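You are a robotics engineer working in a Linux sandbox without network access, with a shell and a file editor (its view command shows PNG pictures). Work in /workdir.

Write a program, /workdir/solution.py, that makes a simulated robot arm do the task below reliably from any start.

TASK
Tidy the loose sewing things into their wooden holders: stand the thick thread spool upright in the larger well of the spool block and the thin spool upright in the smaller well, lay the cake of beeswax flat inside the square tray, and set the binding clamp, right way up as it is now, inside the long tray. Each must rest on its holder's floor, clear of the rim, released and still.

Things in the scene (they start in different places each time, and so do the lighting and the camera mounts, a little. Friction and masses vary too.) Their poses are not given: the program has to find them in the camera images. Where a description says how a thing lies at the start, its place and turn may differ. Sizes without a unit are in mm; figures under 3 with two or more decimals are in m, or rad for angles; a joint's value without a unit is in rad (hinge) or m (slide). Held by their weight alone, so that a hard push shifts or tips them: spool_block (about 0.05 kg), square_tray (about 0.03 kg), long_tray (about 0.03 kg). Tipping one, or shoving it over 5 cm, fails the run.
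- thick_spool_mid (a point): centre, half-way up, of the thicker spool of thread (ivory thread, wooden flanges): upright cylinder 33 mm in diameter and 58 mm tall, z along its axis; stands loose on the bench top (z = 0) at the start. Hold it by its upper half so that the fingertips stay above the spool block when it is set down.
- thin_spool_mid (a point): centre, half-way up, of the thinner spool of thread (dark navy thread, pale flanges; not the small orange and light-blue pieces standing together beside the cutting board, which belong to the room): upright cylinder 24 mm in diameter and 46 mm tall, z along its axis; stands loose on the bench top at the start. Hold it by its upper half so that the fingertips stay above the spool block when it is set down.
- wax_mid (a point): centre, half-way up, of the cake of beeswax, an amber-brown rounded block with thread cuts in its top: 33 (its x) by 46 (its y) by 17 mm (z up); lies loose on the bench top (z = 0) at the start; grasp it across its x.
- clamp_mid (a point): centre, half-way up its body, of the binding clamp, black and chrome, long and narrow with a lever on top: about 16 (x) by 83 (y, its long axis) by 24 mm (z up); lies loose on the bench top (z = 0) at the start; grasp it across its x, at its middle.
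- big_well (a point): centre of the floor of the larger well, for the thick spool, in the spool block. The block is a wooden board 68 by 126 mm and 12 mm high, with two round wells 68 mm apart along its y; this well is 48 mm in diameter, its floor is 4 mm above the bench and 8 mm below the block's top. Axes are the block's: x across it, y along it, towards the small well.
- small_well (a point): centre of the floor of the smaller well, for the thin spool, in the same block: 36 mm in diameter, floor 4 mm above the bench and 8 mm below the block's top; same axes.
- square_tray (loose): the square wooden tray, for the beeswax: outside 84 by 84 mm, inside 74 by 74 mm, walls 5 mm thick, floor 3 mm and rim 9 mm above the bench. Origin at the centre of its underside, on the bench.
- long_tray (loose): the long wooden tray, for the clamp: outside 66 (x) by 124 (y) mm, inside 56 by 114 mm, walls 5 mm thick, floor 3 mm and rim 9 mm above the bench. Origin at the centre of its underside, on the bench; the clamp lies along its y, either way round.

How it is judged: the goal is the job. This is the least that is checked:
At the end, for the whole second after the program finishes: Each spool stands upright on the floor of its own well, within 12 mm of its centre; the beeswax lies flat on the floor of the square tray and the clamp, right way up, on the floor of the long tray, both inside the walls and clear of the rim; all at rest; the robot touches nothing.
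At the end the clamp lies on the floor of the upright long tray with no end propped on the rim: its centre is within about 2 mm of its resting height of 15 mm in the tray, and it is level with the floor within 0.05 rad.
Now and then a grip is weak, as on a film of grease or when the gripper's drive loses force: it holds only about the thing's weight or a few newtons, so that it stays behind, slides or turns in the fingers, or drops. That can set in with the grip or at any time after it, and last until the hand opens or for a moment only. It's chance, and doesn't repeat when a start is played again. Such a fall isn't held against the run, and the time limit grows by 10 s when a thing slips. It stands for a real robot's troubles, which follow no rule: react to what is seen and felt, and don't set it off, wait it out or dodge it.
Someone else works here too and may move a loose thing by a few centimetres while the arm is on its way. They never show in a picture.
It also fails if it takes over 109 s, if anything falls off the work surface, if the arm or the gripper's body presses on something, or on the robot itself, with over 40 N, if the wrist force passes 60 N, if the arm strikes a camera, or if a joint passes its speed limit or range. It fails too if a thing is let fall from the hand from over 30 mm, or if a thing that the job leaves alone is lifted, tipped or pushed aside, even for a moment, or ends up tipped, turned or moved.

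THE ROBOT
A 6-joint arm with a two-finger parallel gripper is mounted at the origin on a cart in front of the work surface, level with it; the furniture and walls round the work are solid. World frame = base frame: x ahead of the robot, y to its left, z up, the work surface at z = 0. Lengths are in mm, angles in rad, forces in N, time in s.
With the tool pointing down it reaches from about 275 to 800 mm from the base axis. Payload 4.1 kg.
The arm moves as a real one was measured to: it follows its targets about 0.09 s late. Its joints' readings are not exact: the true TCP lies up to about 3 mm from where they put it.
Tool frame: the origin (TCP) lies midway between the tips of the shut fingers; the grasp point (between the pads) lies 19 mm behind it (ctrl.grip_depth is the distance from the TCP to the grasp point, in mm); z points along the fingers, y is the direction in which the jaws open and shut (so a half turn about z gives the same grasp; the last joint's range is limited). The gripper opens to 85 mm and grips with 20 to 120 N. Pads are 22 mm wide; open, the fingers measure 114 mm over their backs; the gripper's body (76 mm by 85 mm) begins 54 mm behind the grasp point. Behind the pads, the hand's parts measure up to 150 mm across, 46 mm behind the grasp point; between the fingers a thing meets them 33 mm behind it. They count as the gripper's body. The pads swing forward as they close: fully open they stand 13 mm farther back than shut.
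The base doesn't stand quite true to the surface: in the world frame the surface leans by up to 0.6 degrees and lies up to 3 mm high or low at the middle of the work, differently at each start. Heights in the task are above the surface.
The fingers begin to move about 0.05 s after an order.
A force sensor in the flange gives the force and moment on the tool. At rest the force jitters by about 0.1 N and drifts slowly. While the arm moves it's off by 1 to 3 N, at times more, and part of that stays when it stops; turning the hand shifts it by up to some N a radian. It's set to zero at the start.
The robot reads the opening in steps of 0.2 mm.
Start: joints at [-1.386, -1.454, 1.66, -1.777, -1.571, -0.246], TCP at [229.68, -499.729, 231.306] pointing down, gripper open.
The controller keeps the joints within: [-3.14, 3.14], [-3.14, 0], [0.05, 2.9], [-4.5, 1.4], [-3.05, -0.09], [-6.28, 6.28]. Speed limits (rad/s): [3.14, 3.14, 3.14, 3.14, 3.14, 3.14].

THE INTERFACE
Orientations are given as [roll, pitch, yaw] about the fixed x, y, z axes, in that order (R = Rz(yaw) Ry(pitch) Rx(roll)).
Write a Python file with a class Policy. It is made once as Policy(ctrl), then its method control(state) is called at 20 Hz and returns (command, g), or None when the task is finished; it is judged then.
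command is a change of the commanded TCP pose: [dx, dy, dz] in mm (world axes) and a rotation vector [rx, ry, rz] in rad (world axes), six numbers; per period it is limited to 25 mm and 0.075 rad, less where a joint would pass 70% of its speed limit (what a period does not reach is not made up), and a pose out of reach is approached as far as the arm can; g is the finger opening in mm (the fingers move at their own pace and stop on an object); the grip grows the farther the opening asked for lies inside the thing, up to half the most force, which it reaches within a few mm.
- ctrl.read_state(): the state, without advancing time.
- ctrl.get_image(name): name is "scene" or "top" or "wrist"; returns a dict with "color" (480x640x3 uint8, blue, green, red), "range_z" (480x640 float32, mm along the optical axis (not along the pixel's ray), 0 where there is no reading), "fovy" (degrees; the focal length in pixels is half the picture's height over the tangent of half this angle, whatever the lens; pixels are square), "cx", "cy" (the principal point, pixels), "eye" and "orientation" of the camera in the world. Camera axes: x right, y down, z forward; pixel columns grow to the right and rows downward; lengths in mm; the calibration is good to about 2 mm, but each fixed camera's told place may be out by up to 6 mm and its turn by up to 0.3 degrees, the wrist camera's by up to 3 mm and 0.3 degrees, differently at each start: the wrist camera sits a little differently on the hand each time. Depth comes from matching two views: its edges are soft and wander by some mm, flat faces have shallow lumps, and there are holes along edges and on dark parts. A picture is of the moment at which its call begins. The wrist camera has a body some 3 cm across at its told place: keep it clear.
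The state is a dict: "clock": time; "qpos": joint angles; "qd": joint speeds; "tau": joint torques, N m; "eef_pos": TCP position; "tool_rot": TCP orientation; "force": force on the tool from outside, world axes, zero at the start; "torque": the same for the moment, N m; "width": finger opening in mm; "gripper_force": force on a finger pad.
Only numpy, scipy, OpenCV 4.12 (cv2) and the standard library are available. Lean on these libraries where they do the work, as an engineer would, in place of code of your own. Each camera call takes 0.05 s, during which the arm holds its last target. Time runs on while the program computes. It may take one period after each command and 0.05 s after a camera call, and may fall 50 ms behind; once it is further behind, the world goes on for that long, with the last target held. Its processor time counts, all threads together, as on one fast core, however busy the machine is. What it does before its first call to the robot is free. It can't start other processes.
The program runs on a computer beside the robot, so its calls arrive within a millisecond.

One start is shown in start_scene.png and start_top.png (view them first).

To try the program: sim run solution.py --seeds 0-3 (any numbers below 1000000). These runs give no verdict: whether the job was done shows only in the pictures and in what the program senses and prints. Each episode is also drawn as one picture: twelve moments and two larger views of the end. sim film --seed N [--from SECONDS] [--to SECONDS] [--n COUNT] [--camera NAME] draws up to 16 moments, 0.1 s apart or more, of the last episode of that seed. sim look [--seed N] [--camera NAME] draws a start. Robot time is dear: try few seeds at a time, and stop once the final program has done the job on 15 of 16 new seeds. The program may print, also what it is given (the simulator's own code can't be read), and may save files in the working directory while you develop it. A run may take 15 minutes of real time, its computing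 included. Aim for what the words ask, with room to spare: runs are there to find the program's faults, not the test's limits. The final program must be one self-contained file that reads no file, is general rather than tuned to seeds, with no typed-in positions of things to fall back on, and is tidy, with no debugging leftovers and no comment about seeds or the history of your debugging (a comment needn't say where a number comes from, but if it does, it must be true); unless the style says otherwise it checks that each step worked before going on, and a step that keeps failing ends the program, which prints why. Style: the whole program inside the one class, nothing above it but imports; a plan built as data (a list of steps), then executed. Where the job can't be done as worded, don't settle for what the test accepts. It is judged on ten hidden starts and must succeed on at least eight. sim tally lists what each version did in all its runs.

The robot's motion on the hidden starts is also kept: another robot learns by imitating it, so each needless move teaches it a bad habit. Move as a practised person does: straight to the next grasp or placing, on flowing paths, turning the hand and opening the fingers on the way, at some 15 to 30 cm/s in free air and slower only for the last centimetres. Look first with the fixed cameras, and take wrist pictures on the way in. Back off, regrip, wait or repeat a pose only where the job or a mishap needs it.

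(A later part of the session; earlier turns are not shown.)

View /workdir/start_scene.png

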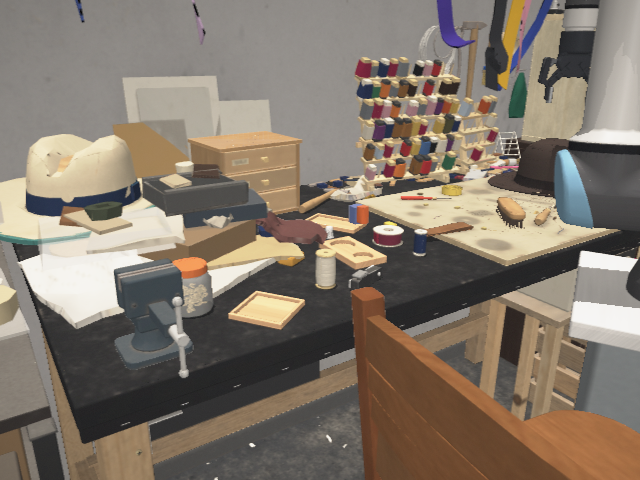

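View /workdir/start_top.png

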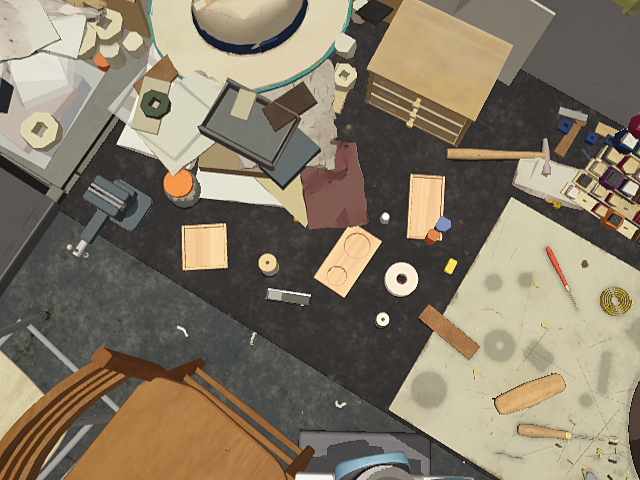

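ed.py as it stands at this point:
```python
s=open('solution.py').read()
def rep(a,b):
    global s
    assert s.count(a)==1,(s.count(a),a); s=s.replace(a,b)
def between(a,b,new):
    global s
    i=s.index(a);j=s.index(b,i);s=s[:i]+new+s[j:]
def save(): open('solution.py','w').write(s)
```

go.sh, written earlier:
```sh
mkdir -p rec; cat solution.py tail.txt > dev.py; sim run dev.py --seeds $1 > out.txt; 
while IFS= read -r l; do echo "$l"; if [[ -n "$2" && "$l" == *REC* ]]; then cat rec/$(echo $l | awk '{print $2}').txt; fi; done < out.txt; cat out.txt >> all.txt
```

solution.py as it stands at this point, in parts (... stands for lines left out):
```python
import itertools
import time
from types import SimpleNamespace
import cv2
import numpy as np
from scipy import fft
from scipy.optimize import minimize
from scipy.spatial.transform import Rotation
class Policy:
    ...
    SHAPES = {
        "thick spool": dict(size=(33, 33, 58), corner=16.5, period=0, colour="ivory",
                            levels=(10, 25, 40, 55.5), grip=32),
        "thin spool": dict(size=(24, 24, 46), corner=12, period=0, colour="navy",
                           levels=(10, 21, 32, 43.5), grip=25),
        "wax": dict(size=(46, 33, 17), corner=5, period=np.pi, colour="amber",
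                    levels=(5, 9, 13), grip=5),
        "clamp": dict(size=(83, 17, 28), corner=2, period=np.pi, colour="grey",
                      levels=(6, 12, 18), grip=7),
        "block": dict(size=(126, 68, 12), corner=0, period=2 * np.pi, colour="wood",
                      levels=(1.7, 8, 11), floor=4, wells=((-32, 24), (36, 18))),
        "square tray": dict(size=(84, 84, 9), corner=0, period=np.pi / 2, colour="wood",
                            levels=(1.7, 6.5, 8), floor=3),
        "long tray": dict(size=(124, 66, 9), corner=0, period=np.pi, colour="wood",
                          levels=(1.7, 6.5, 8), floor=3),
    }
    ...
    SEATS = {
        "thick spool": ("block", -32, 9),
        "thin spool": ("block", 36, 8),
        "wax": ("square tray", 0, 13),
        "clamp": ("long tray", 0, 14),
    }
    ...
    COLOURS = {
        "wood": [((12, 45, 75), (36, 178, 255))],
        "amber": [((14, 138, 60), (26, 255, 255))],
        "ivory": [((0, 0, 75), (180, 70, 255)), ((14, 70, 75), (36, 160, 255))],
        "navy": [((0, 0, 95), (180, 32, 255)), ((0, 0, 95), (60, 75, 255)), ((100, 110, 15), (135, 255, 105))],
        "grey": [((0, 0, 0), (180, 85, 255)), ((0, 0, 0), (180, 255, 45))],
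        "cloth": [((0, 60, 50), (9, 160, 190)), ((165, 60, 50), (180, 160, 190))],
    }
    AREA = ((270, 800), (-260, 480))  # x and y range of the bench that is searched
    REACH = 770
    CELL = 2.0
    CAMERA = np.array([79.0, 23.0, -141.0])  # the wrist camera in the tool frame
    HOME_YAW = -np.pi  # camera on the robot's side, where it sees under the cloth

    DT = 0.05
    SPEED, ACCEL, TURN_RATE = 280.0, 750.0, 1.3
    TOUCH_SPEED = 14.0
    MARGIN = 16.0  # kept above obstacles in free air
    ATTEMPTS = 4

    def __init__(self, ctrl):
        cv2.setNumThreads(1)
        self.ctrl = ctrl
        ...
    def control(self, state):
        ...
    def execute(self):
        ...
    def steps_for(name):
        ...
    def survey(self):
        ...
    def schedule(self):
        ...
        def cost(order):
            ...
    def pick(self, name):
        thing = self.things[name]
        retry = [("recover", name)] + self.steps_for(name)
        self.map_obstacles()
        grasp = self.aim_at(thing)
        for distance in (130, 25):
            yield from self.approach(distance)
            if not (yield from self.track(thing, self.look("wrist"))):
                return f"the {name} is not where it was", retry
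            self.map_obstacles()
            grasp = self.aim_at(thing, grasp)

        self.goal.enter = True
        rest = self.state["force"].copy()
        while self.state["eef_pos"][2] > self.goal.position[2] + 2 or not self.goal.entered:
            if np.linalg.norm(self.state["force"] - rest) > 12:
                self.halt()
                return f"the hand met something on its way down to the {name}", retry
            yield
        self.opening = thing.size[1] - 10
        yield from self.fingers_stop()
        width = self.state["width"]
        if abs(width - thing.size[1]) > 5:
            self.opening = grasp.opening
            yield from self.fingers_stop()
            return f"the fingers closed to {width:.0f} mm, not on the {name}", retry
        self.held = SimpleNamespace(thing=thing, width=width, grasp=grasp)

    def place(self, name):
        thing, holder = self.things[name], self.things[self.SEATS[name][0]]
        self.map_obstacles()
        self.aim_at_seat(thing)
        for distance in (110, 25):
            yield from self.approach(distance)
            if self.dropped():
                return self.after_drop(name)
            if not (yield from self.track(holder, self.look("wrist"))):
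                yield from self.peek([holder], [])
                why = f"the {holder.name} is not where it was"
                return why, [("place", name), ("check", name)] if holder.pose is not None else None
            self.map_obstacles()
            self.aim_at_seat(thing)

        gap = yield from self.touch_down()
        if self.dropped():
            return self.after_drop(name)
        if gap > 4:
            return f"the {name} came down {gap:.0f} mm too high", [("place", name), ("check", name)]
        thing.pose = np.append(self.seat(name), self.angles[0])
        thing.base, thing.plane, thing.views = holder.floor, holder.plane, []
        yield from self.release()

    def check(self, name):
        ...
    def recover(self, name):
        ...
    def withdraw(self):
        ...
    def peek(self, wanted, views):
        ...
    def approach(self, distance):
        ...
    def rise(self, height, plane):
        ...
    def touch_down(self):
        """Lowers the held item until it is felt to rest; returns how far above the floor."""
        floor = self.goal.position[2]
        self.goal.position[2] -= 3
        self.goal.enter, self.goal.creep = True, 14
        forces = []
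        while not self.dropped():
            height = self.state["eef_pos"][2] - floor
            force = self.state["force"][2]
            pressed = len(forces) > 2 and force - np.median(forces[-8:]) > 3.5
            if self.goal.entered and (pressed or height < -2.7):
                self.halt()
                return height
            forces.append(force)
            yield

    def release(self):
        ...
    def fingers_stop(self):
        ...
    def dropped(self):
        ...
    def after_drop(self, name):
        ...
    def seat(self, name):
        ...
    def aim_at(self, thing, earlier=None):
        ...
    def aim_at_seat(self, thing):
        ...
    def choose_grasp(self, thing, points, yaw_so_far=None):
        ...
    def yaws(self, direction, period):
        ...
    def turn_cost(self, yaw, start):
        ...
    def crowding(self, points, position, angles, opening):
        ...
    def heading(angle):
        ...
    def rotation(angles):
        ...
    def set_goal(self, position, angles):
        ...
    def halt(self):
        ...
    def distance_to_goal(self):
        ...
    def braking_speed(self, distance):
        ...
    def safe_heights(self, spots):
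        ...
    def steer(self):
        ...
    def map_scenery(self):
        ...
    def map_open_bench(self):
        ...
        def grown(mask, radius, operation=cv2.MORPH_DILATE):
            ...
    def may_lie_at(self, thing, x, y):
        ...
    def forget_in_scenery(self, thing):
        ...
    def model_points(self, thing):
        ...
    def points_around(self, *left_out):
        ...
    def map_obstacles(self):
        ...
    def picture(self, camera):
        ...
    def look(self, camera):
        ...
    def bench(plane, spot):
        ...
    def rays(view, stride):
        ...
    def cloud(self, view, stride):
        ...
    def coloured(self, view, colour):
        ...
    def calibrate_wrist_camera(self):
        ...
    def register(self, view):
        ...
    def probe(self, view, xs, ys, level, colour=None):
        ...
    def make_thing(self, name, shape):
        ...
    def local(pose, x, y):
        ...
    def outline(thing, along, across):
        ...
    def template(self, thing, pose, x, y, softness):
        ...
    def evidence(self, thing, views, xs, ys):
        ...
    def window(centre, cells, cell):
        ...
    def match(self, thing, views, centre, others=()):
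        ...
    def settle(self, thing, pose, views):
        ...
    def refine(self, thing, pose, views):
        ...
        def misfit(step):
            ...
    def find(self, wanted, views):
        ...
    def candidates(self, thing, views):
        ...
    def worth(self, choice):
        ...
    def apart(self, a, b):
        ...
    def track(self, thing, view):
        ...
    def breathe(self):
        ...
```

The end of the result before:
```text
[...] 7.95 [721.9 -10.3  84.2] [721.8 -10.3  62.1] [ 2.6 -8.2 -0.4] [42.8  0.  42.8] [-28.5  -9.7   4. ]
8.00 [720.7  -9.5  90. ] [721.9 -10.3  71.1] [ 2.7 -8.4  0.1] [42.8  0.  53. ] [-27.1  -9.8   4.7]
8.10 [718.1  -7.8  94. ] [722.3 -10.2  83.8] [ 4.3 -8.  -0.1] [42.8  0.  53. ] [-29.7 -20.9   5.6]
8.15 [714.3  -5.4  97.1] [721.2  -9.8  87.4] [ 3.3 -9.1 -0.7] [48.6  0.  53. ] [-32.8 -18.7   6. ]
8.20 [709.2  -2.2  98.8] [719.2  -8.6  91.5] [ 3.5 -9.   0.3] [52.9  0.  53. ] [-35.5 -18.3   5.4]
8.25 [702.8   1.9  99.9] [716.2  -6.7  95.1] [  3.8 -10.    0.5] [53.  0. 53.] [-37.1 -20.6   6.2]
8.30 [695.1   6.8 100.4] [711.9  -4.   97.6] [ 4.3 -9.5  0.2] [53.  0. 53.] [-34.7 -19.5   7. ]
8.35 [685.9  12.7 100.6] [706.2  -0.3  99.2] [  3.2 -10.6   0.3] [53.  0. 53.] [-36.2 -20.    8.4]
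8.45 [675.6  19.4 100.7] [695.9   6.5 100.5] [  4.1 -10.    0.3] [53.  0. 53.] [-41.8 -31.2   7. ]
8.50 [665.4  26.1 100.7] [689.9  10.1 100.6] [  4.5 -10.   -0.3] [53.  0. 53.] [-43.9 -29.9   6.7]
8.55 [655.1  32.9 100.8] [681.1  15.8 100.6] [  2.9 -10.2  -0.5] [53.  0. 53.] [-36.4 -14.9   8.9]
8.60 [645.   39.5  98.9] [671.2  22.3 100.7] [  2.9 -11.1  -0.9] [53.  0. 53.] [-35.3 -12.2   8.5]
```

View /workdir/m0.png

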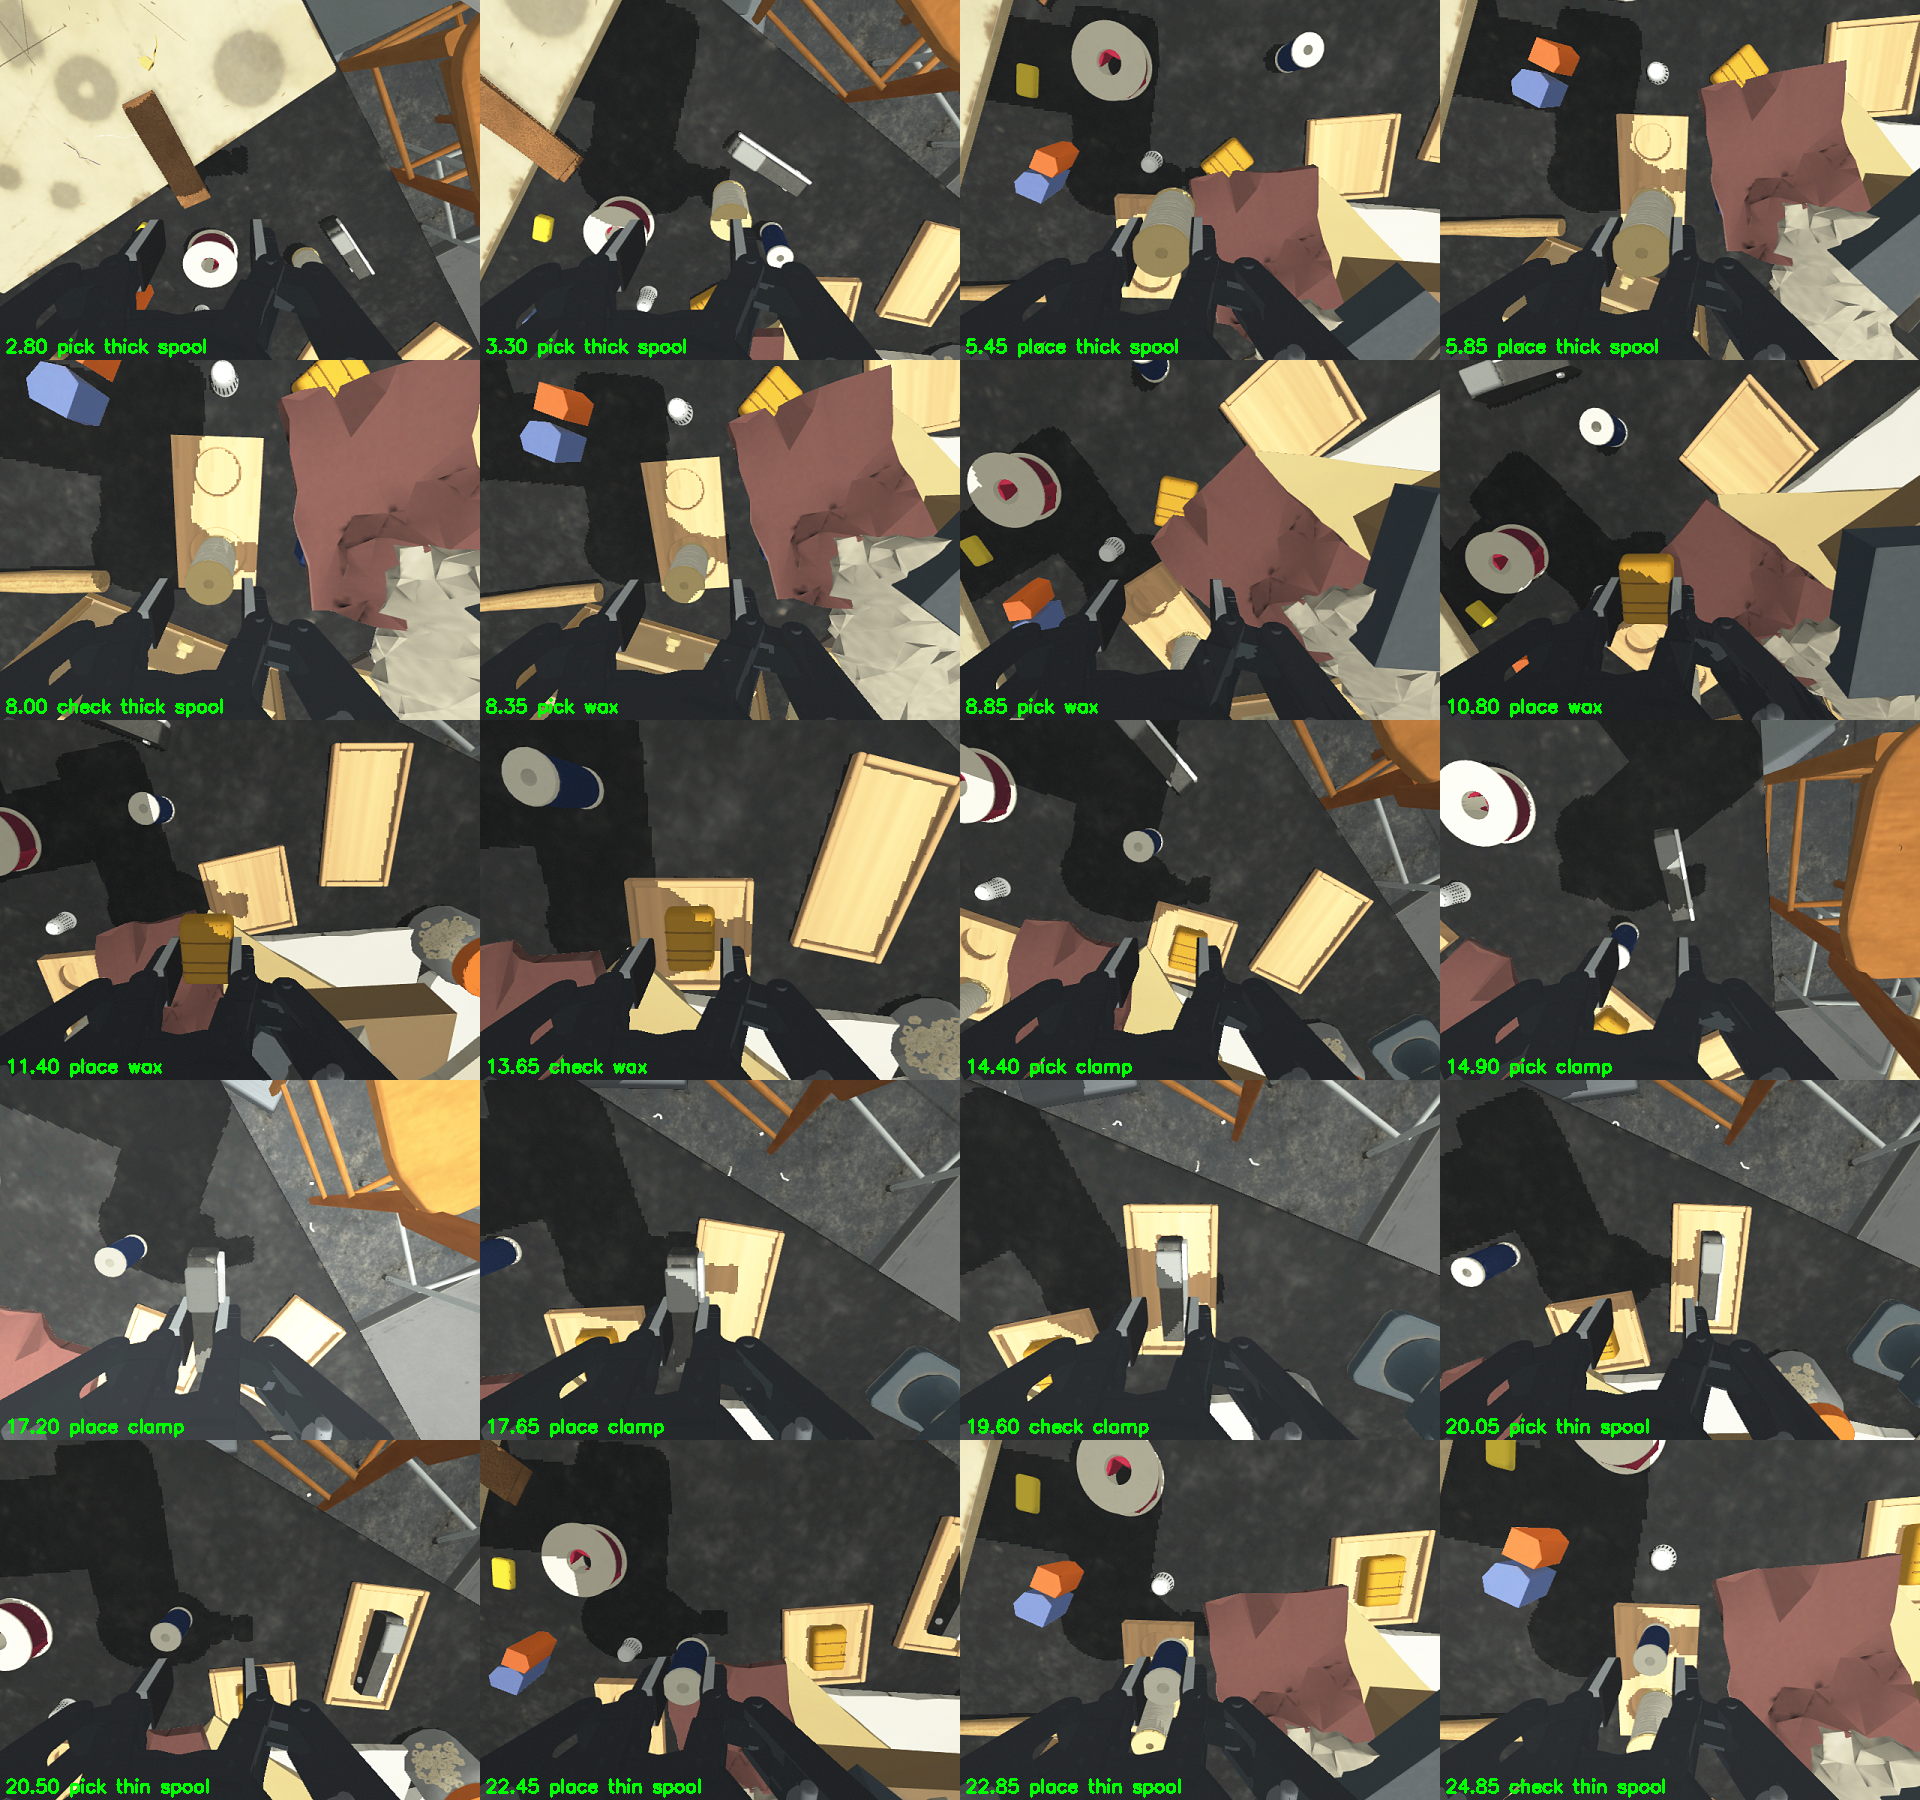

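```bash
cd /workdir; python3 - <<'E'
from ed import *
rep("for distance in (130, 25):","for distance in (80, 10):")
rep("for distance in (110, 25):","for distance in (70, 10):")
rep("TOUCH_SPEED = 14.0","TOUCH_SPEED = 22.0")
rep("self.goal.creep = True, 14","self.goal.creep = True, 12")
rep("if abs(width - thing.size[1]) > 5:","if abs(width + 2.5 - thing.size[1]) > 4.5:")
rep("self.opening = thing.size[1] - 10","self.opening = thing.size[1] - 11")
save()
E
bash go.sh 1-6 v | cut -c1-330
```

```text
seed 1: ran (24.8 s)
  peaks (forces smoothed over 0.04 s; joint_speed as a share of its limit): {'wrist_N': 28.27, 'joint_speed': 0.57}
  printed:
    All four things are in their holders.
    REC r357329
0.00 survey  [ 230. -500.  231.] [-1.14  0.  ] w 85.3
0.90   find [('thick spool', [622.0, 121.6, 0.0], True), ('thin spool', [499.9, 101.8, 0.0], True), ('wax', [403.0, 141.2, 3.1], True), ('clamp', [432.0, 42.8, 1.6], False), ('block', [529.0, 186.8, 3.3], True), ('square tray', [646.6, -44.4, -0.0], True), ('long tray', [537.7, 319.8, 0.0], True)]
3.45   find [('clamp', [438.5, 28.8, 1.5], True)]
3.45 schedule  [592. -42.  89.] [-2.14  0.9 ] w 85.0
3.50 pick clamp [593. -41.  89.] [-2.14  0.9 ] w 85.0
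4.15   track clamp True [-0.1  2.3  0.5] doubt 2.0 shown 0.71 abs 0.01 True bench 1.0
4.65   track clamp True [-0.5  1.4  0.6] doubt 2.0 shown 0.66 abs 0.01 True bench 1.3
5.70 place clamp [438.  32.   8.] [-1.58  0.  ] w 14.3
7.15   track long tray True [-1.   2.1  0. ] doubt 2.0 shown 0.64 abs 0.00 True bench 0.7
7.55   track long tray True [ 0.4 -0.1 -0.1] doubt 2.0 shown 0.56 abs 0.00 True bench 0.5
8.40   touch 0.3038396941196275
8.55 check clamp [542. 314.  11.] [-3.12  0.  ] w 25.8
8.90   track clamp True [  0.4  -1.4 180.4] doubt 2.0 shown 0.64 abs 0.03 True bench 0.6
8.90 pick thick spool [542. 314.  55.] [-3.12  0.  ] w 26.4
9.65   track thick spool True [1.3 2.4 0. ] doubt 2.0 shown 0.97 abs 0.03 True bench 0.1
10.10   track thick spool True [-0.5 -0.3  0. ] doubt 0.0 shown 0.98 abs 0.02 True bench -0.0
11.20 place thick spool [628. 116.  32.] [-2.09  0.  ] w 30.8
12.20   track block True [-0.4  0.9  0.6] doubt 2.8 shown 0.99 abs 0.01 True bench 0.6
12.80   track block True [ 0.1 -0.3 -0.2] doubt 2.7 shown 0.93 abs 0.01 True bench 0.6
13.70   touch 0.218599371498307
13.85 check thick spool [565. 184.  37.] [-3.14  0.  ] w 42.3
14.20   track thick spool True [  0.9  -0.2 180. ] doubt 2.0 shown 0.93 abs 0.07 True bench 0.5
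14.20 pick thin spool [565. 184.  82.] [-3.14  0.  ] w 42.8
14.55   track thin spool True [1.2 1.4 0. ] doubt 2.0 shown 0.93 abs 0.07 True bench 0.8
14.95   track thin spool True [-0.1  0.4  0. ] doubt 0.0 shown 0.93 abs 0.07 True bench 0.9
16.00 place thin spool [506.  96.  26.] [-3.14  0.  ] w 21.4
16.45   track block True [-0.2  1.   0.5] doubt 2.8 shown 0.72 abs 0.01 True bench 0.7
16.85   track block True [ 0.4 -0.5 -0.2] doubt 2.0 shown 0.49 abs 0.01 True bench 0.7
17.75   touch 0.00011134688143954463
17.90 check thin spool [498. 175.  30.] [-3.14  0.  ] w 33.0
18.25   track thin spool True [  1.  -0. 180.] doubt 2.0 shown 0.94 abs 0.06 True bench 0.9
18.25 pick wax [498. 175.  74.] [-3.14  0.  ] w 33.5
18.55   track wax True [1.1 1.  0. ] doubt 3.8 shown 0.86 abs 0.14 True bench 1.3
19.00   track wax True [-0.2  0.3  0.4] doubt 3.0 shown 0.77 abs 0.12 True bench 1.4
20.00 place wax [409. 135.   6.] [-3.22  0.  ] w 29.4
21.20   track square tray True [0.5 1.2 0.8] doubt 2.0 shown 0.31 abs 0.00 True bench 0.0
21.60   track square tray True [-0.7 -0.1  0.6] doubt 2.0 shown 0.40 abs 0.00 True bench -0.1
22.50   touch 0.40458881743016484
22.65 check wax [651. -51.   8.] [-3.15  0.  ] w 41.0
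22.90   track wax True [4.000e-01 1.000e-01 1.789e+02] doubt 2.0 shown 0.69 abs 0.19 True bench 0.0
22.90 withdraw  [651. -51.  36.] [-3.15  0.  ] w 41.5
seed 2: ran (24.1 s)
  peaks (forces smoothed over 0.04 s; joint_speed as a share of its limit): {'wrist_N': 26.12, 'joint_speed': 0.55}; upsets: ['thick_spool was moved 19 mm at 2.6 s']
  printed:
    All four things are in their holders.
    REC r330061
0.00 survey  [ 230. -500.  231.] [-1.14  0.  ] w 85.3
0.90   find [('thick spool', [428.0, 23.7, 0.0], True), ('thin spool', [640.7, 144.2, 0.0], True), ('wax', [439.7, 208.2, 2.4], True), ('clamp', [471.7, 69.3, 2.6], True), ('block', [584.4, 288.0, 3.2], True), ('square tray', [532.8, 155.8, 1.4], True), ('long tray', [639.3, -64.6, 3.0], True)]
0.90 schedule  [ 230. -500.  231.] [-1.14  0.  ] w 85.0
0.95 pick thick spool [ 230. -500.  231.] [-1.14  0.  ] w 85.0
3.00   track thick spool True [15.5 -9.9  0. ] doubt 2.8 shown 0.16 abs 0.00 True bench -1.9
3.50   track thick spool True [0.5 0.2 0. ] doubt 0.0 shown 0.92 abs 0.08 True bench -2.2
4.40 place thick spool [444.  14.  30.] [-3.14  0.  ] w 30.8
5.90   track block True [-0.4  0.9  1.2] doubt 2.8 shown 0.98 abs 0.01 True bench 0.4
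6.25   track block True [-0.2 -0.7  0.1] doubt 2.0 shown 0.82 abs 0.00 True bench 0.2
7.15   touch 0.16615335448840796
7.30 check thick spool [611. 291.  36.] [-3.14  0.  ] w 42.3
7.65   track thick spool True [  0.8   0.  180. ] doubt 2.0 shown 0.92 abs 0.08 True bench 0.4
7.65 pick thin spool [611. 291.  82.] [-3.14  0.  ] w 42.8
8.20   track thin spool True [-1.7  0.7  0. ] doubt 2.0 shown 0.92 abs 0.00 True bench -1.1
8.55   track thin spool True [0.1 0.5 0. ] doubt 2.8 shown 0.98 abs 0.01 True bench -0.9
10.25 place thin spool [635. 144.  24.] [-2.62  0.  ] w 21.4
11.40   track block True [-0.4  0.8  0.1] doubt 2.0 shown 0.81 abs 0.01 True bench 0.4
11.75   track block True [ 0.5 -0.4 -0.1] doubt 2.0 shown 0.55 abs 0.01 True bench 0.2
12.65   touch -0.1934022203427439
12.80 check thin spool [544. 284.  29.] [-3.14  0.  ] w 33.0
13.15   track thin spool True [  0.5   0.2 180. ] doubt 0.0 shown 0.94 abs 0.06 True bench 0.0
13.15 pick wax [544. 284.  73.] [-3.14  0.  ] w 33.5
13.60   track wax True [ 1.5  0.9 -0.9] doubt 3.8 shown 0.86 abs 0.14 True bench -1.2
14.10   track wax True [-0.2  0.   1. ] doubt 2.0 shown 0.87 abs 0.13 True bench -1.0
15.05 place wax [436. 208.   4.] [-3.86  0.  ] w 29.6
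15.55   track square tray True [ 0.4  0.2 -0.7] doubt 19.9 shown 0.23 abs 0.00 False bench -1.1
15.95   track square tray True [-0.   0.1  1.2] doubt 1.8 shown 0.41 abs 0.02 True bench -1.0
16.95   touch 0.056179438670276305
17.10 check wax [529. 155.   7.] [-3.27  0.  ] w 41.1
17.35   track wax True [  0.8   0.4 360.2] doubt 3.0 shown 0.87 abs 0.13 True bench -0.9
17.35 pick clamp [529. 155.  35.] [-3.27  0.  ] w 41.7
17.65   track clamp True [ 0.2 -0.6 -0.8] doubt 2.0 shown 0.78 abs 0.05 True bench -2.2
18.10   track clamp True [-1.  -0.6  2.3] doubt 2.8 shown 0.95 abs 0.05 True bench -1.9
19.15 place clamp [466.  67.   5.] [-3.7  0. ] w 14.5
20.15   track long tray True [ 0.4 -0.1  0.3] doubt 10.7 shown 0.14 abs 0.00 False bench -2.3
20.55   track long tray True [-0.3  0.9 -0. ] doubt 2.0 shown 0.37 abs 0.00 True bench -2.2
21.70   touch -0.007458024527346119
21.85 check clamp [635. -65.   8.] [-3.25  0.  ] w 26.0
22.20   track clamp True [  1.    0.6 360.3] doubt 4.5 shown 0.93 abs 0.05 True bench -2.1
22.20 withdraw  [635. -65.  52.] [-3.25  0.  ] w 26.5
seed 3: ran (26.8 s)
  peaks (forces smoothed over 0.04 s; joint_speed as a share of its limit): {'wrist_N': 20.79, 'joint_speed': 0.62}; upsets: ['thick_spool was moved 25 mm at 3.8 s']
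  printed:
    All four things are in their holders.
    REC r334177
0.00 survey  [ 230. -500.  231.] [-1.14  0.  ] w 85.3
0.70   find [('thick spool', [422.9, 209.3, 0.0], True), ('thin spool', [486.7, 82.2, 0.0], True), ('wax', [415.1, 94.0, 2.0], True), ('clamp', [501.3, 175.1, 0.3], True), ('block', [636.6, 100.1, 2.7], False), ('square tray', [618.9, -66.3, 1.5], True), ('long tray', [574.5, 286.5, 0.0], True)]
3.45   find [('block', [638.9, 104.5, 2.8], False)]
4.35   find [('block', [638.3, 104.8, 2.8], True)]
4.35 schedule  [538.  -7.  89.] [-2.59  0.9 ] w 85.0
4.40 pick thin spool [538.  -7.  89.] [-2.59  0.9 ] w 85.0
5.05   track thin spool True [2.5 5.1 0. ] doubt 2.0 shown 0.89 abs 0.05 True bench -2.4
5.45   track thin spool True [0. 0. 0.] doubt 0.0 shown 0.94 abs 0.06 True bench -1.9
6.50 place thin spool [489.  87.  23.] [-3.14  0.  ] w 21.2
7.10   track block True [-0.5  0.4 -0.3] doubt 11.7 shown 0.06 abs 0.00 False bench 0.1
7.50   track block True [ 0.1  0.2 -0.2] doubt 7.2 shown 0.19 abs 0.01 False bench 0.0
8.60   touch 0.10413555287691523
8.75 check thin spool [605. 119.  29.] [-3.14  0.  ] w 32.8
9.10   track thin spool True [  0.8  -0.  180. ] doubt 2.0 shown 0.92 abs 0.07 True bench -0.4
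9.10 pick clamp [605. 119.  73.] [-3.14  0.  ] w 33.3
9.50   track clamp True [-1.6  0.7 -0.9] doubt 4.5 shown 0.95 abs 0.05 True bench -1.6
9.90   track clamp True [0.9 0.6 1.1] doubt 2.0 shown 0.92 abs 0.04 True bench -1.5
10.95 place clamp [501. 181.   6.] [-2.86  0.  ] w 14.3
11.60   track long tray True [-0.5  1.7  0.8] doubt 2.0 shown 0.60 abs 0.00 True bench -0.3
12.00   track long tray True [ 0.2 -0.3 -0.1] doubt 2.0 shown 0.54 abs 0.00 True bench -0.3
13.00   touch 0.17718781870592437
13.15 check clamp [574. 292.  10.] [-3.13  0.  ] w 25.8
13.50   track clamp True [  0.5   0.6 179.5] doubt 2.8 shown 0.92 abs 0.06 True bench -0.3
13.50 pick thick spool [574. 292.  54.] [-3.13  0.  ] w 26.4
14.05   track thick spool True [-13.4  20.9   0. ] doubt 2.0 shown 0.92 abs 0.06 True bench -2.4
14.50   track thick spool True [0.9 0.6 0. ] doubt 2.0 shown 0.90 abs 0.10 True bench -2.4
15.55 place thick spool [411. 235.  30.] [-3.14  0.  ] w 30.8
16.85   track block True [-0.   0.2 -0.1] doubt 7.2 shown 0.15 abs 0.00 False bench 0.0
17.25   track block True [-0.1  0.9  0.1] doubt 7.2 shown 0.10 abs 0.00 False bench -0.1
18.45   touch 0.034725086424117535
18.60 check thick spool [667.  94.  36.] [-2.36  0.  ] w 42.3
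18.95   track thick spool True [  0.4  -0.3 135. ] doubt 0.0 shown 0.97 abs 0.03 True bench 0.3
18.95 pick wax [667.  94.  82.] [-2.36  0.  ] w 42.8
20.30   track wax True [1.2 0.3 2.4] doubt 3.8 shown 0.86 abs 0.14 True bench -2.8
20.85   track wax True [-0.5  1.  -0.7] doubt 3.0 shown 0.85 abs 0.15 True bench -2.8
21.85 place wax [416. 100.   2.] [-4.25  0.  ] w 29.2
22.85   track square tray True [0.2 0.6 0.8] doubt 10.9 shown 0.25 abs 0.00 False bench -0.7
23.25   track square tray True [-0.5  0.7 -1. ] doubt 2.0 shown 0.41 abs 0.00 True bench -0.8
24.50   touch 0.06798323298690523
24.65 check wax [619. -61.   7.] [-3.24  0.  ] w 40.8
24.90   track wax True [ 0.000e+00 -2.000e-01  3.598e+02] doubt 2.0 shown 0.88 abs 0.12 True bench -0.8
24.90 withdraw  [619. -61.  35.] [-3.24  0.  ] w 41.3
seed 4: ran (25.2 s)
  peaks (forces smoothed over 0.04 s; joint_speed as a share of its limit): {'wrist_N': 21.02, 'joint_speed': 0.56}
  printed:
    All four things are in their holders.
    REC r356272
0.00 survey  [ 230. -500.  231.] [-1.14  0.  ] w 85.3
0.80   find [('thick spool', [496.7, 128.3, 0.0], True), ('thin spool', [429.7, 80.0, 0.0], True), ('wax', [399.1, 172.2, 0.2], True), ('clamp', [623.8, -1.9, 3.1], True), ('block', [548.4, 303.9, 3.4], True), ('square tray', [627.8, 82.9, 1.5], False), ('long tray', [626.5, -76.2, -0.0], True)]
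3.30   find [('square tray', [636.0, 83.4, 1.5], True)]
3.30 schedule  [585. -44.  89.] [-2.14  0.89] w 85.0
3.35 pick clamp [586. -43.  89.] [-2.14  0.9 ] w 85.0
4.25   track clamp True [ 9.8 -0.9  2.6] doubt 2.0 shown 0.69 abs 0.03 True bench 0.7
4.65   track clamp True [ 1.000e-01 -1.000e-01 -1.792e+02] doubt 2.0 shown 0.68 abs 0.01 True bench -0.1
5.65 place clamp [634.  -3.   7.] [-3.17  0.  ] w 14.5
6.20   track long tray True [-2.   0.   0.7] doubt 2.0 shown 0.73 abs 0.00 True bench 0.1
6.65   track long tray True [-1.  0. -0.] doubt 2.0 shown 0.35 abs 0.00 True bench 0.1
7.80   touch -0.010453565096840478
7.95 check clamp [633. -77.  10.] [-3.14  0.  ] w 26.0
8.30   track clamp True [-0.4 -1.5  0. ] doubt 16.0 shown 0.65 abs 0.01 False bench 0.1
8.30 pick thin spool [633. -77.  54.] [-3.14  0.  ] w 26.5
9.20   track thin spool True [-4.  -0.9  0. ] doubt 2.0 shown 0.89 abs 0.11 True bench 0.4
9.65   track thin spool True [1. 0. 0.] doubt 2.0 shown 0.91 abs 0.09 True bench 0.6
10.65 place thin spool [437.  78.  26.] [-3.14  0.  ] w 21.6
11.70   track block True [-3.5  1.   0.8] doubt 2.8 shown 0.77 abs 0.01 True bench -0.1
12.10   track block True [ 0.1 -0.2  0.2] doubt 6.7 shown 0.25 abs 0.00 True bench -0.2
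12.95   touch 0.08977727810727387
13.10 check thin spool [520. 295.  29.] [-3.14  0.  ] w 33.1
13.45   track thin spool True [  1.    0.2 180. ] doubt 2.0 shown 0.94 abs 0.06 True bench -0.0
13.45 pick wax [520. 295.  73.] [-3.14  0.  ] w 33.7
14.00   track wax True [-3.7  0.1  1.8] doubt 2.0 shown 0.50 abs 0.13 True bench 0.3
14.45   track wax True [-0.8  0.3 -0.7] doubt 3.0 shown 0.88 abs 0.12 True bench 0.5
15.40 place wax [405. 172.   5.] [-2.97  0.  ] w 30.1
16.45   track square tray True [0. 0. 0.] doubt 18.9 shown 0.03 abs 0.00 False bench -0.2
16.85   track square tray True [-0.2 -0.4  0.2] doubt 2.0 shown 0.10 abs 0.00 True bench -0.2
18.05   touch 0.17224593152897327
18.20 check wax [636.  83.   8.] [-3.26  0.  ] w 41.7
18.45   track wax True [0. 0. 0.] doubt 112.9 shown 0.00 abs 0.00 False bench -0.0
18.45 pick thick spool [636.  83.  36.] [-3.26  0.  ] w 42.2
19.05   track thick spool True [-3.2 -1.5  0. ] doubt 2.8 shown 0.88 abs 0.12 True bench 0.1
19.50   track thick spool True [1.2 0.5 0. ] doubt 2.8 shown 0.91 abs 0.09 True bench 0.2
20.50 place thick spool [505. 126.  32.] [-3.14  0.  ] w 30.9
21.55   track block True [-0.  -0.4 -0.5] doubt 2.0 shown 0.88 abs 0.00 True bench -0.2
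21.90   track block True [ 0.2 -1.   0.5] doubt 2.8 shown 0.61 abs 0.01 True bench -0.3
22.80   touch 0.13581801087438805
22.95 check thick spool [586. 310.  36.] [-3.14  0.  ] w 42.5
23.30   track thick spool True [  1.1   0.3 180. ] doubt 2.0 shown 0.93 abs 0.07 True bench -0.3
23.30 withdraw  [586. 310.  82.] [-3.14  0.  ] w 43.0
seed 5: ran (27.1 s)
  peaks (forces smoothed over 0.04 s; joint_speed as a share of its limit): {'wrist_N': 17.64, 'joint_speed': 0.59}
  printed:
    All four things are in their holders.
    REC r323067
0.00 survey  [ 230. -500.  231.] [-1.14  0.  ] w 85.3
0.75   find [('thick spool', [422.2, 188.7, 0.0], True), ('thin spool', [569.6, -59.0, 0.0], True), ('wax', [496.1, 108.8, 2.3], True), ('clamp', [432.3, 28.8, 0.9], True), ('block', [682.8, -15.8, 3.3], True), ('square tray', [549.9, 357.0, 1.4], True), ('long tray', [627.9, 91.2, 3.1], False)]
3.35   find [('long tray', [630.6, 92.7, 3.1], True)]
3.35 schedule  [592. -45.  89.] [-2.14  0.9 ] w 85.0
3.40 pick thin spool [592. -45.  89.] [-2.14  0.9 ] w 85.0
4.90   track thin spool True [-0.4  0.   0. ] doubt 2.0 shown 0.87 abs 0.07 True bench -3.5
5.35   track thin spool True [-0.9  0.2  0. ] doubt 2.0 shown 0.88 abs 0.07 True bench -3.5
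6.45 place thin spool [571. -56.  21.] [-4.19  0.  ] w 21.4
7.40   track block True [-0.  -1.   0.3] doubt 2.0 shown 0.98 abs 0.00 True bench -2.7
8.00   track block True [-0.3  0.   0.1] doubt 0.0 shown 0.38 abs 0.00 True bench -2.9
8.90   touch 0.18238943092178417
9.05 check thin spool [649. -20.  26.] [-3.14  0.  ] w 33.0
9.40   track thin spool True [-1.0e-01 -4.0e-01  1.8e+02] doubt 0.0 shown 0.94 abs 0.06 True bench -3.1
9.40 pick clamp [649. -20.  70.] [-3.14  0.  ] w 33.5
10.15   track clamp True [ 1.9 -2.7  0.8] doubt 4.5 shown 0.95 abs 0.05 True bench -3.0
10.55   track clamp True [ 1.3  1.1 -1.5] doubt 2.8 shown 0.74 abs 0.02 True bench -3.0
11.60 place clamp [438.  30.   4.] [-2.26  0.  ] w 14.5
12.65   track long tray True [-0.3 -0.   0.3] doubt 7.2 shown 0.16 abs 0.00 False bench -2.1
13.05   track long tray True [-0.3 -0.1 -0. ] doubt 9.0 shown 0.22 abs 0.01 False bench -2.1
14.20   touch 0.03731162843553282
14.35 check clamp [630.  93.   8.] [-3.22  0.  ] w 26.0
14.70   track clamp True [ 0.1 -4.  -4.2] doubt 23.6 shown 0.12 abs 0.00 False bench -2.2
14.70 pick wax [630.  93.  52.] [-3.22  0.  ] w 26.5
15.20   track wax True [ 1.6 -3.3  2.1] doubt 3.8 shown 0.84 abs 0.16 True bench -2.2
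15.65   track wax True [-0.2  0.8 -0.5] doubt 3.0 shown 0.74 abs 0.16 True bench -2.2
16.65 place wax [500. 109.   3.] [-3.93  0.  ] w 29.8
17.65   track square tray True [-2.3 -1.1  0.2] doubt 3.8 shown 0.97 abs 0.02 True bench 0.2
18.05   track square tray True [0.2 0.1 0.1] doubt 1.8 shown 0.62 abs 0.01 True bench 0.1
19.00   touch 0.3387818544285963
19.15 check wax [550. 359.   8.] [-3.28  0.  ] w 41.3
19.40   track wax True [1.000e-01 5.000e-01 3.602e+02] doubt 3.0 shown 0.88 abs 0.12 True bench 0.1
19.40 pick thick spool [550. 359.  36.] [-3.28  0.  ] w 41.8
20.10   track thick spool True [ 1.2 -3.7  0. ] doubt 2.0 shown 0.95 abs 0.05 True bench -1.8
20.50   track thick spool True [0.3 0.2 0. ] doubt 0.0 shown 0.95 abs 0.05 True bench -1.6
21.75 place thick spool [426. 188.  30.] [-3.14 -0.  ] w 30.8
23.35   track block True [ 0.2 -0.9 -0.9] doubt 0.0 shown 0.38 abs 0.00 True bench -3.0
23.75   track block True [-0.5  0.3  0.9] doubt 2.0 shown 0.63 abs 0.00 True bench -2.9
24.70   touch 0.12300822858720295
24.85 check thick spool [716.  -9.  33.] [-3.14 -0.  ] w 42.3
25.20   track thick spool True [  0.6  -0.4 180. ] doubt 0.0 shown 0.94 abs 0.06 True bench -2.8
25.20 withdraw  [716.  -9.  79.] [-3.14 -0.  ] w 42.8
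seed 6: ran (27.6 s)
  peaks (forces smoothed over 0.04 s; joint_speed as a share of its limit): {'wrist_N': 29.3, 'joint_speed': 0.61}
  printed:
    All four things are in their holders.
    REC r340376
0.00 survey  [ 230. -500.  231.] [-1.14  0.  ] w 85.3
0.70   find [('thick spool', [428.9, 38.6, 0.0], True), ('thin spool', [400.9, 178.6, 0.0], True), ('wax', [598.7, -41.6, 0.9], True), ('clamp', [446.8, 117.9, 0.7], True), ('block', [636.8, 96.0, 3.0], False), ('square tray', [547.1, 331.4, -0.0], True), ('long tray', [513.4, 224.7, 0.1], True)]
3.40   find [('block', [638.1, 96.8, 3.0], False)]
4.35   find [('block', [637.8, 97.1, 3.0], True)]
4.35 schedule  [535.  -6.  89.] [-2.59  0.9 ] w 85.0
4.40 pick thick spool [535.  -6.  89.] [-2.59  0.9 ] w 85.0
4.85   track thick spool True [0.9 0.5 0. ] doubt 2.0 shown 0.96 abs 0.04 True bench 4.6
5.75   track thick spool True [ 0.2 -0.1  0. ] doubt 0.0 shown 0.93 abs 0.07 True bench 5.2
6.85 place thick spool [430.  41.  37.] [-3.67  0.  ] w 30.6
8.10   track block True [ 0.1  0.2 -0.3] doubt 6.7 shown 0.21 abs 0.00 True bench 4.3
8.55   track block True [ 0.1  0.1 -0.1] doubt 8.7 shown 0.15 abs 0.00 False bench 4.1
9.80   touch 0.18601582574880382
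9.95 check thick spool [670.  93.  40.] [-2.36  0.  ] w 42.2
10.30   track thick spool True [  0.5  -0.4 135. ] doubt 2.0 shown 0.97 abs 0.03 True bench 4.0
10.30 pick clamp [670.  93.  87.] [-2.36  0.  ] w 42.7
11.15   track clamp True [ 2.9 -0.3 -2.4] doubt 4.5 shown 0.96 abs 0.04 True bench 5.0
11.60   track clamp True [0.1 0.3 0.3] doubt 2.8 shown 0.94 abs 0.05 True bench 5.1
12.60 place clamp [450. 120.  12.] [-2.52  0.  ] w 14.3
13.25   track long tray True [ 0.6  0.8 -0.6] doubt 6.7 shown 0.14 abs 0.01 True bench 5.2
13.65   track long tray True [0.3 0.7 0.7] doubt 0.0 shown 0.50 abs 0.00 True bench 5.0
14.55   touch -0.03352407693163961
14.70 check clamp [514. 228.  15.] [-3.03  0.  ] w 25.8
15.05   track clamp True [  0.5   1.  180.3] doubt 6.3 shown 0.94 abs 0.06 True bench 5.0
15.05 pick thin spool [514. 228.  59.] [-3.03  0.  ] w 26.4
15.45   track thin spool True [1.2 1.9 0. ] doubt 2.0 shown 0.87 abs 0.13 True bench 5.4
15.85   track thin spool True [0.2 0.4 0. ] doubt 0.0 shown 0.94 abs 0.06 True bench 5.5
16.90 place thin spool [402. 183.  31.] [-3.14  0.  ] w 21.2
17.80   track block True [0. 0. 0.] doubt 225.2 shown 0.00 abs 0.00 False bench 4.3
18.20   track block True [-0.1  0.2 -0.1] doubt 7.2 shown 0.21 abs 0.00 False bench 4.3
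19.35   touch -0.05053417504892366
19.50 check thin spool [602. 103.  33.] [-3.4  0. ] w 32.8
19.85   track thin spool True [  0.8   0.  195. ] doubt 2.0 shown 0.94 abs 0.06 True bench 4.4
19.85 pick wax [602. 103.  78.] [-3.4  0. ] w 33.3
20.50   track wax True [3.2 0.5 1.4] doubt 2.8 shown 0.85 abs 0.15 True bench 4.1
21.10   track wax True [-0.9 -0.8 -1.2] doubt 3.8 shown 0.85 abs 0.15 True bench 4.1
22.30 place wax [601. -40.   9.] [-2.2  0. ] w 28.9
23.95   track square tray True [ 1.   1.3 90.1] doubt 4.7 shown 0.98 abs 0.02 True bench 5.1
24.35   track square tray True [ 0.2  0.2 -0.3] doubt 3.8 shown 0.67 abs 0.01 True bench 5.1
25.30   touch 0.45788248397256837
25.45 check wax [548. 335.  13.] [-3.19  0.  ] w 40.5
25.70   track wax True [  0.3   0.4 180.6] doubt 3.0 shown 0.82 abs 0.18 True bench 5.2
25.70 withdraw  [548. 335.  41.] [-3.19  0.  ] w 41.0
seed 1 drawn, picture: /workdir/pics/film_23_1.png
seed 2 drawn, picture: /workdir/pics/film_23_2.png
seed 3 drawn, picture: /workdir/pics/film_23_3.png
seed 4 drawn, picture: /workdir/pics/film_23_4.png
seed 5 drawn, picture: /workdir/pics/film_23_5.png
seed 6 drawn, picture: /workdir/pics/film_23_6.png
6 run
```

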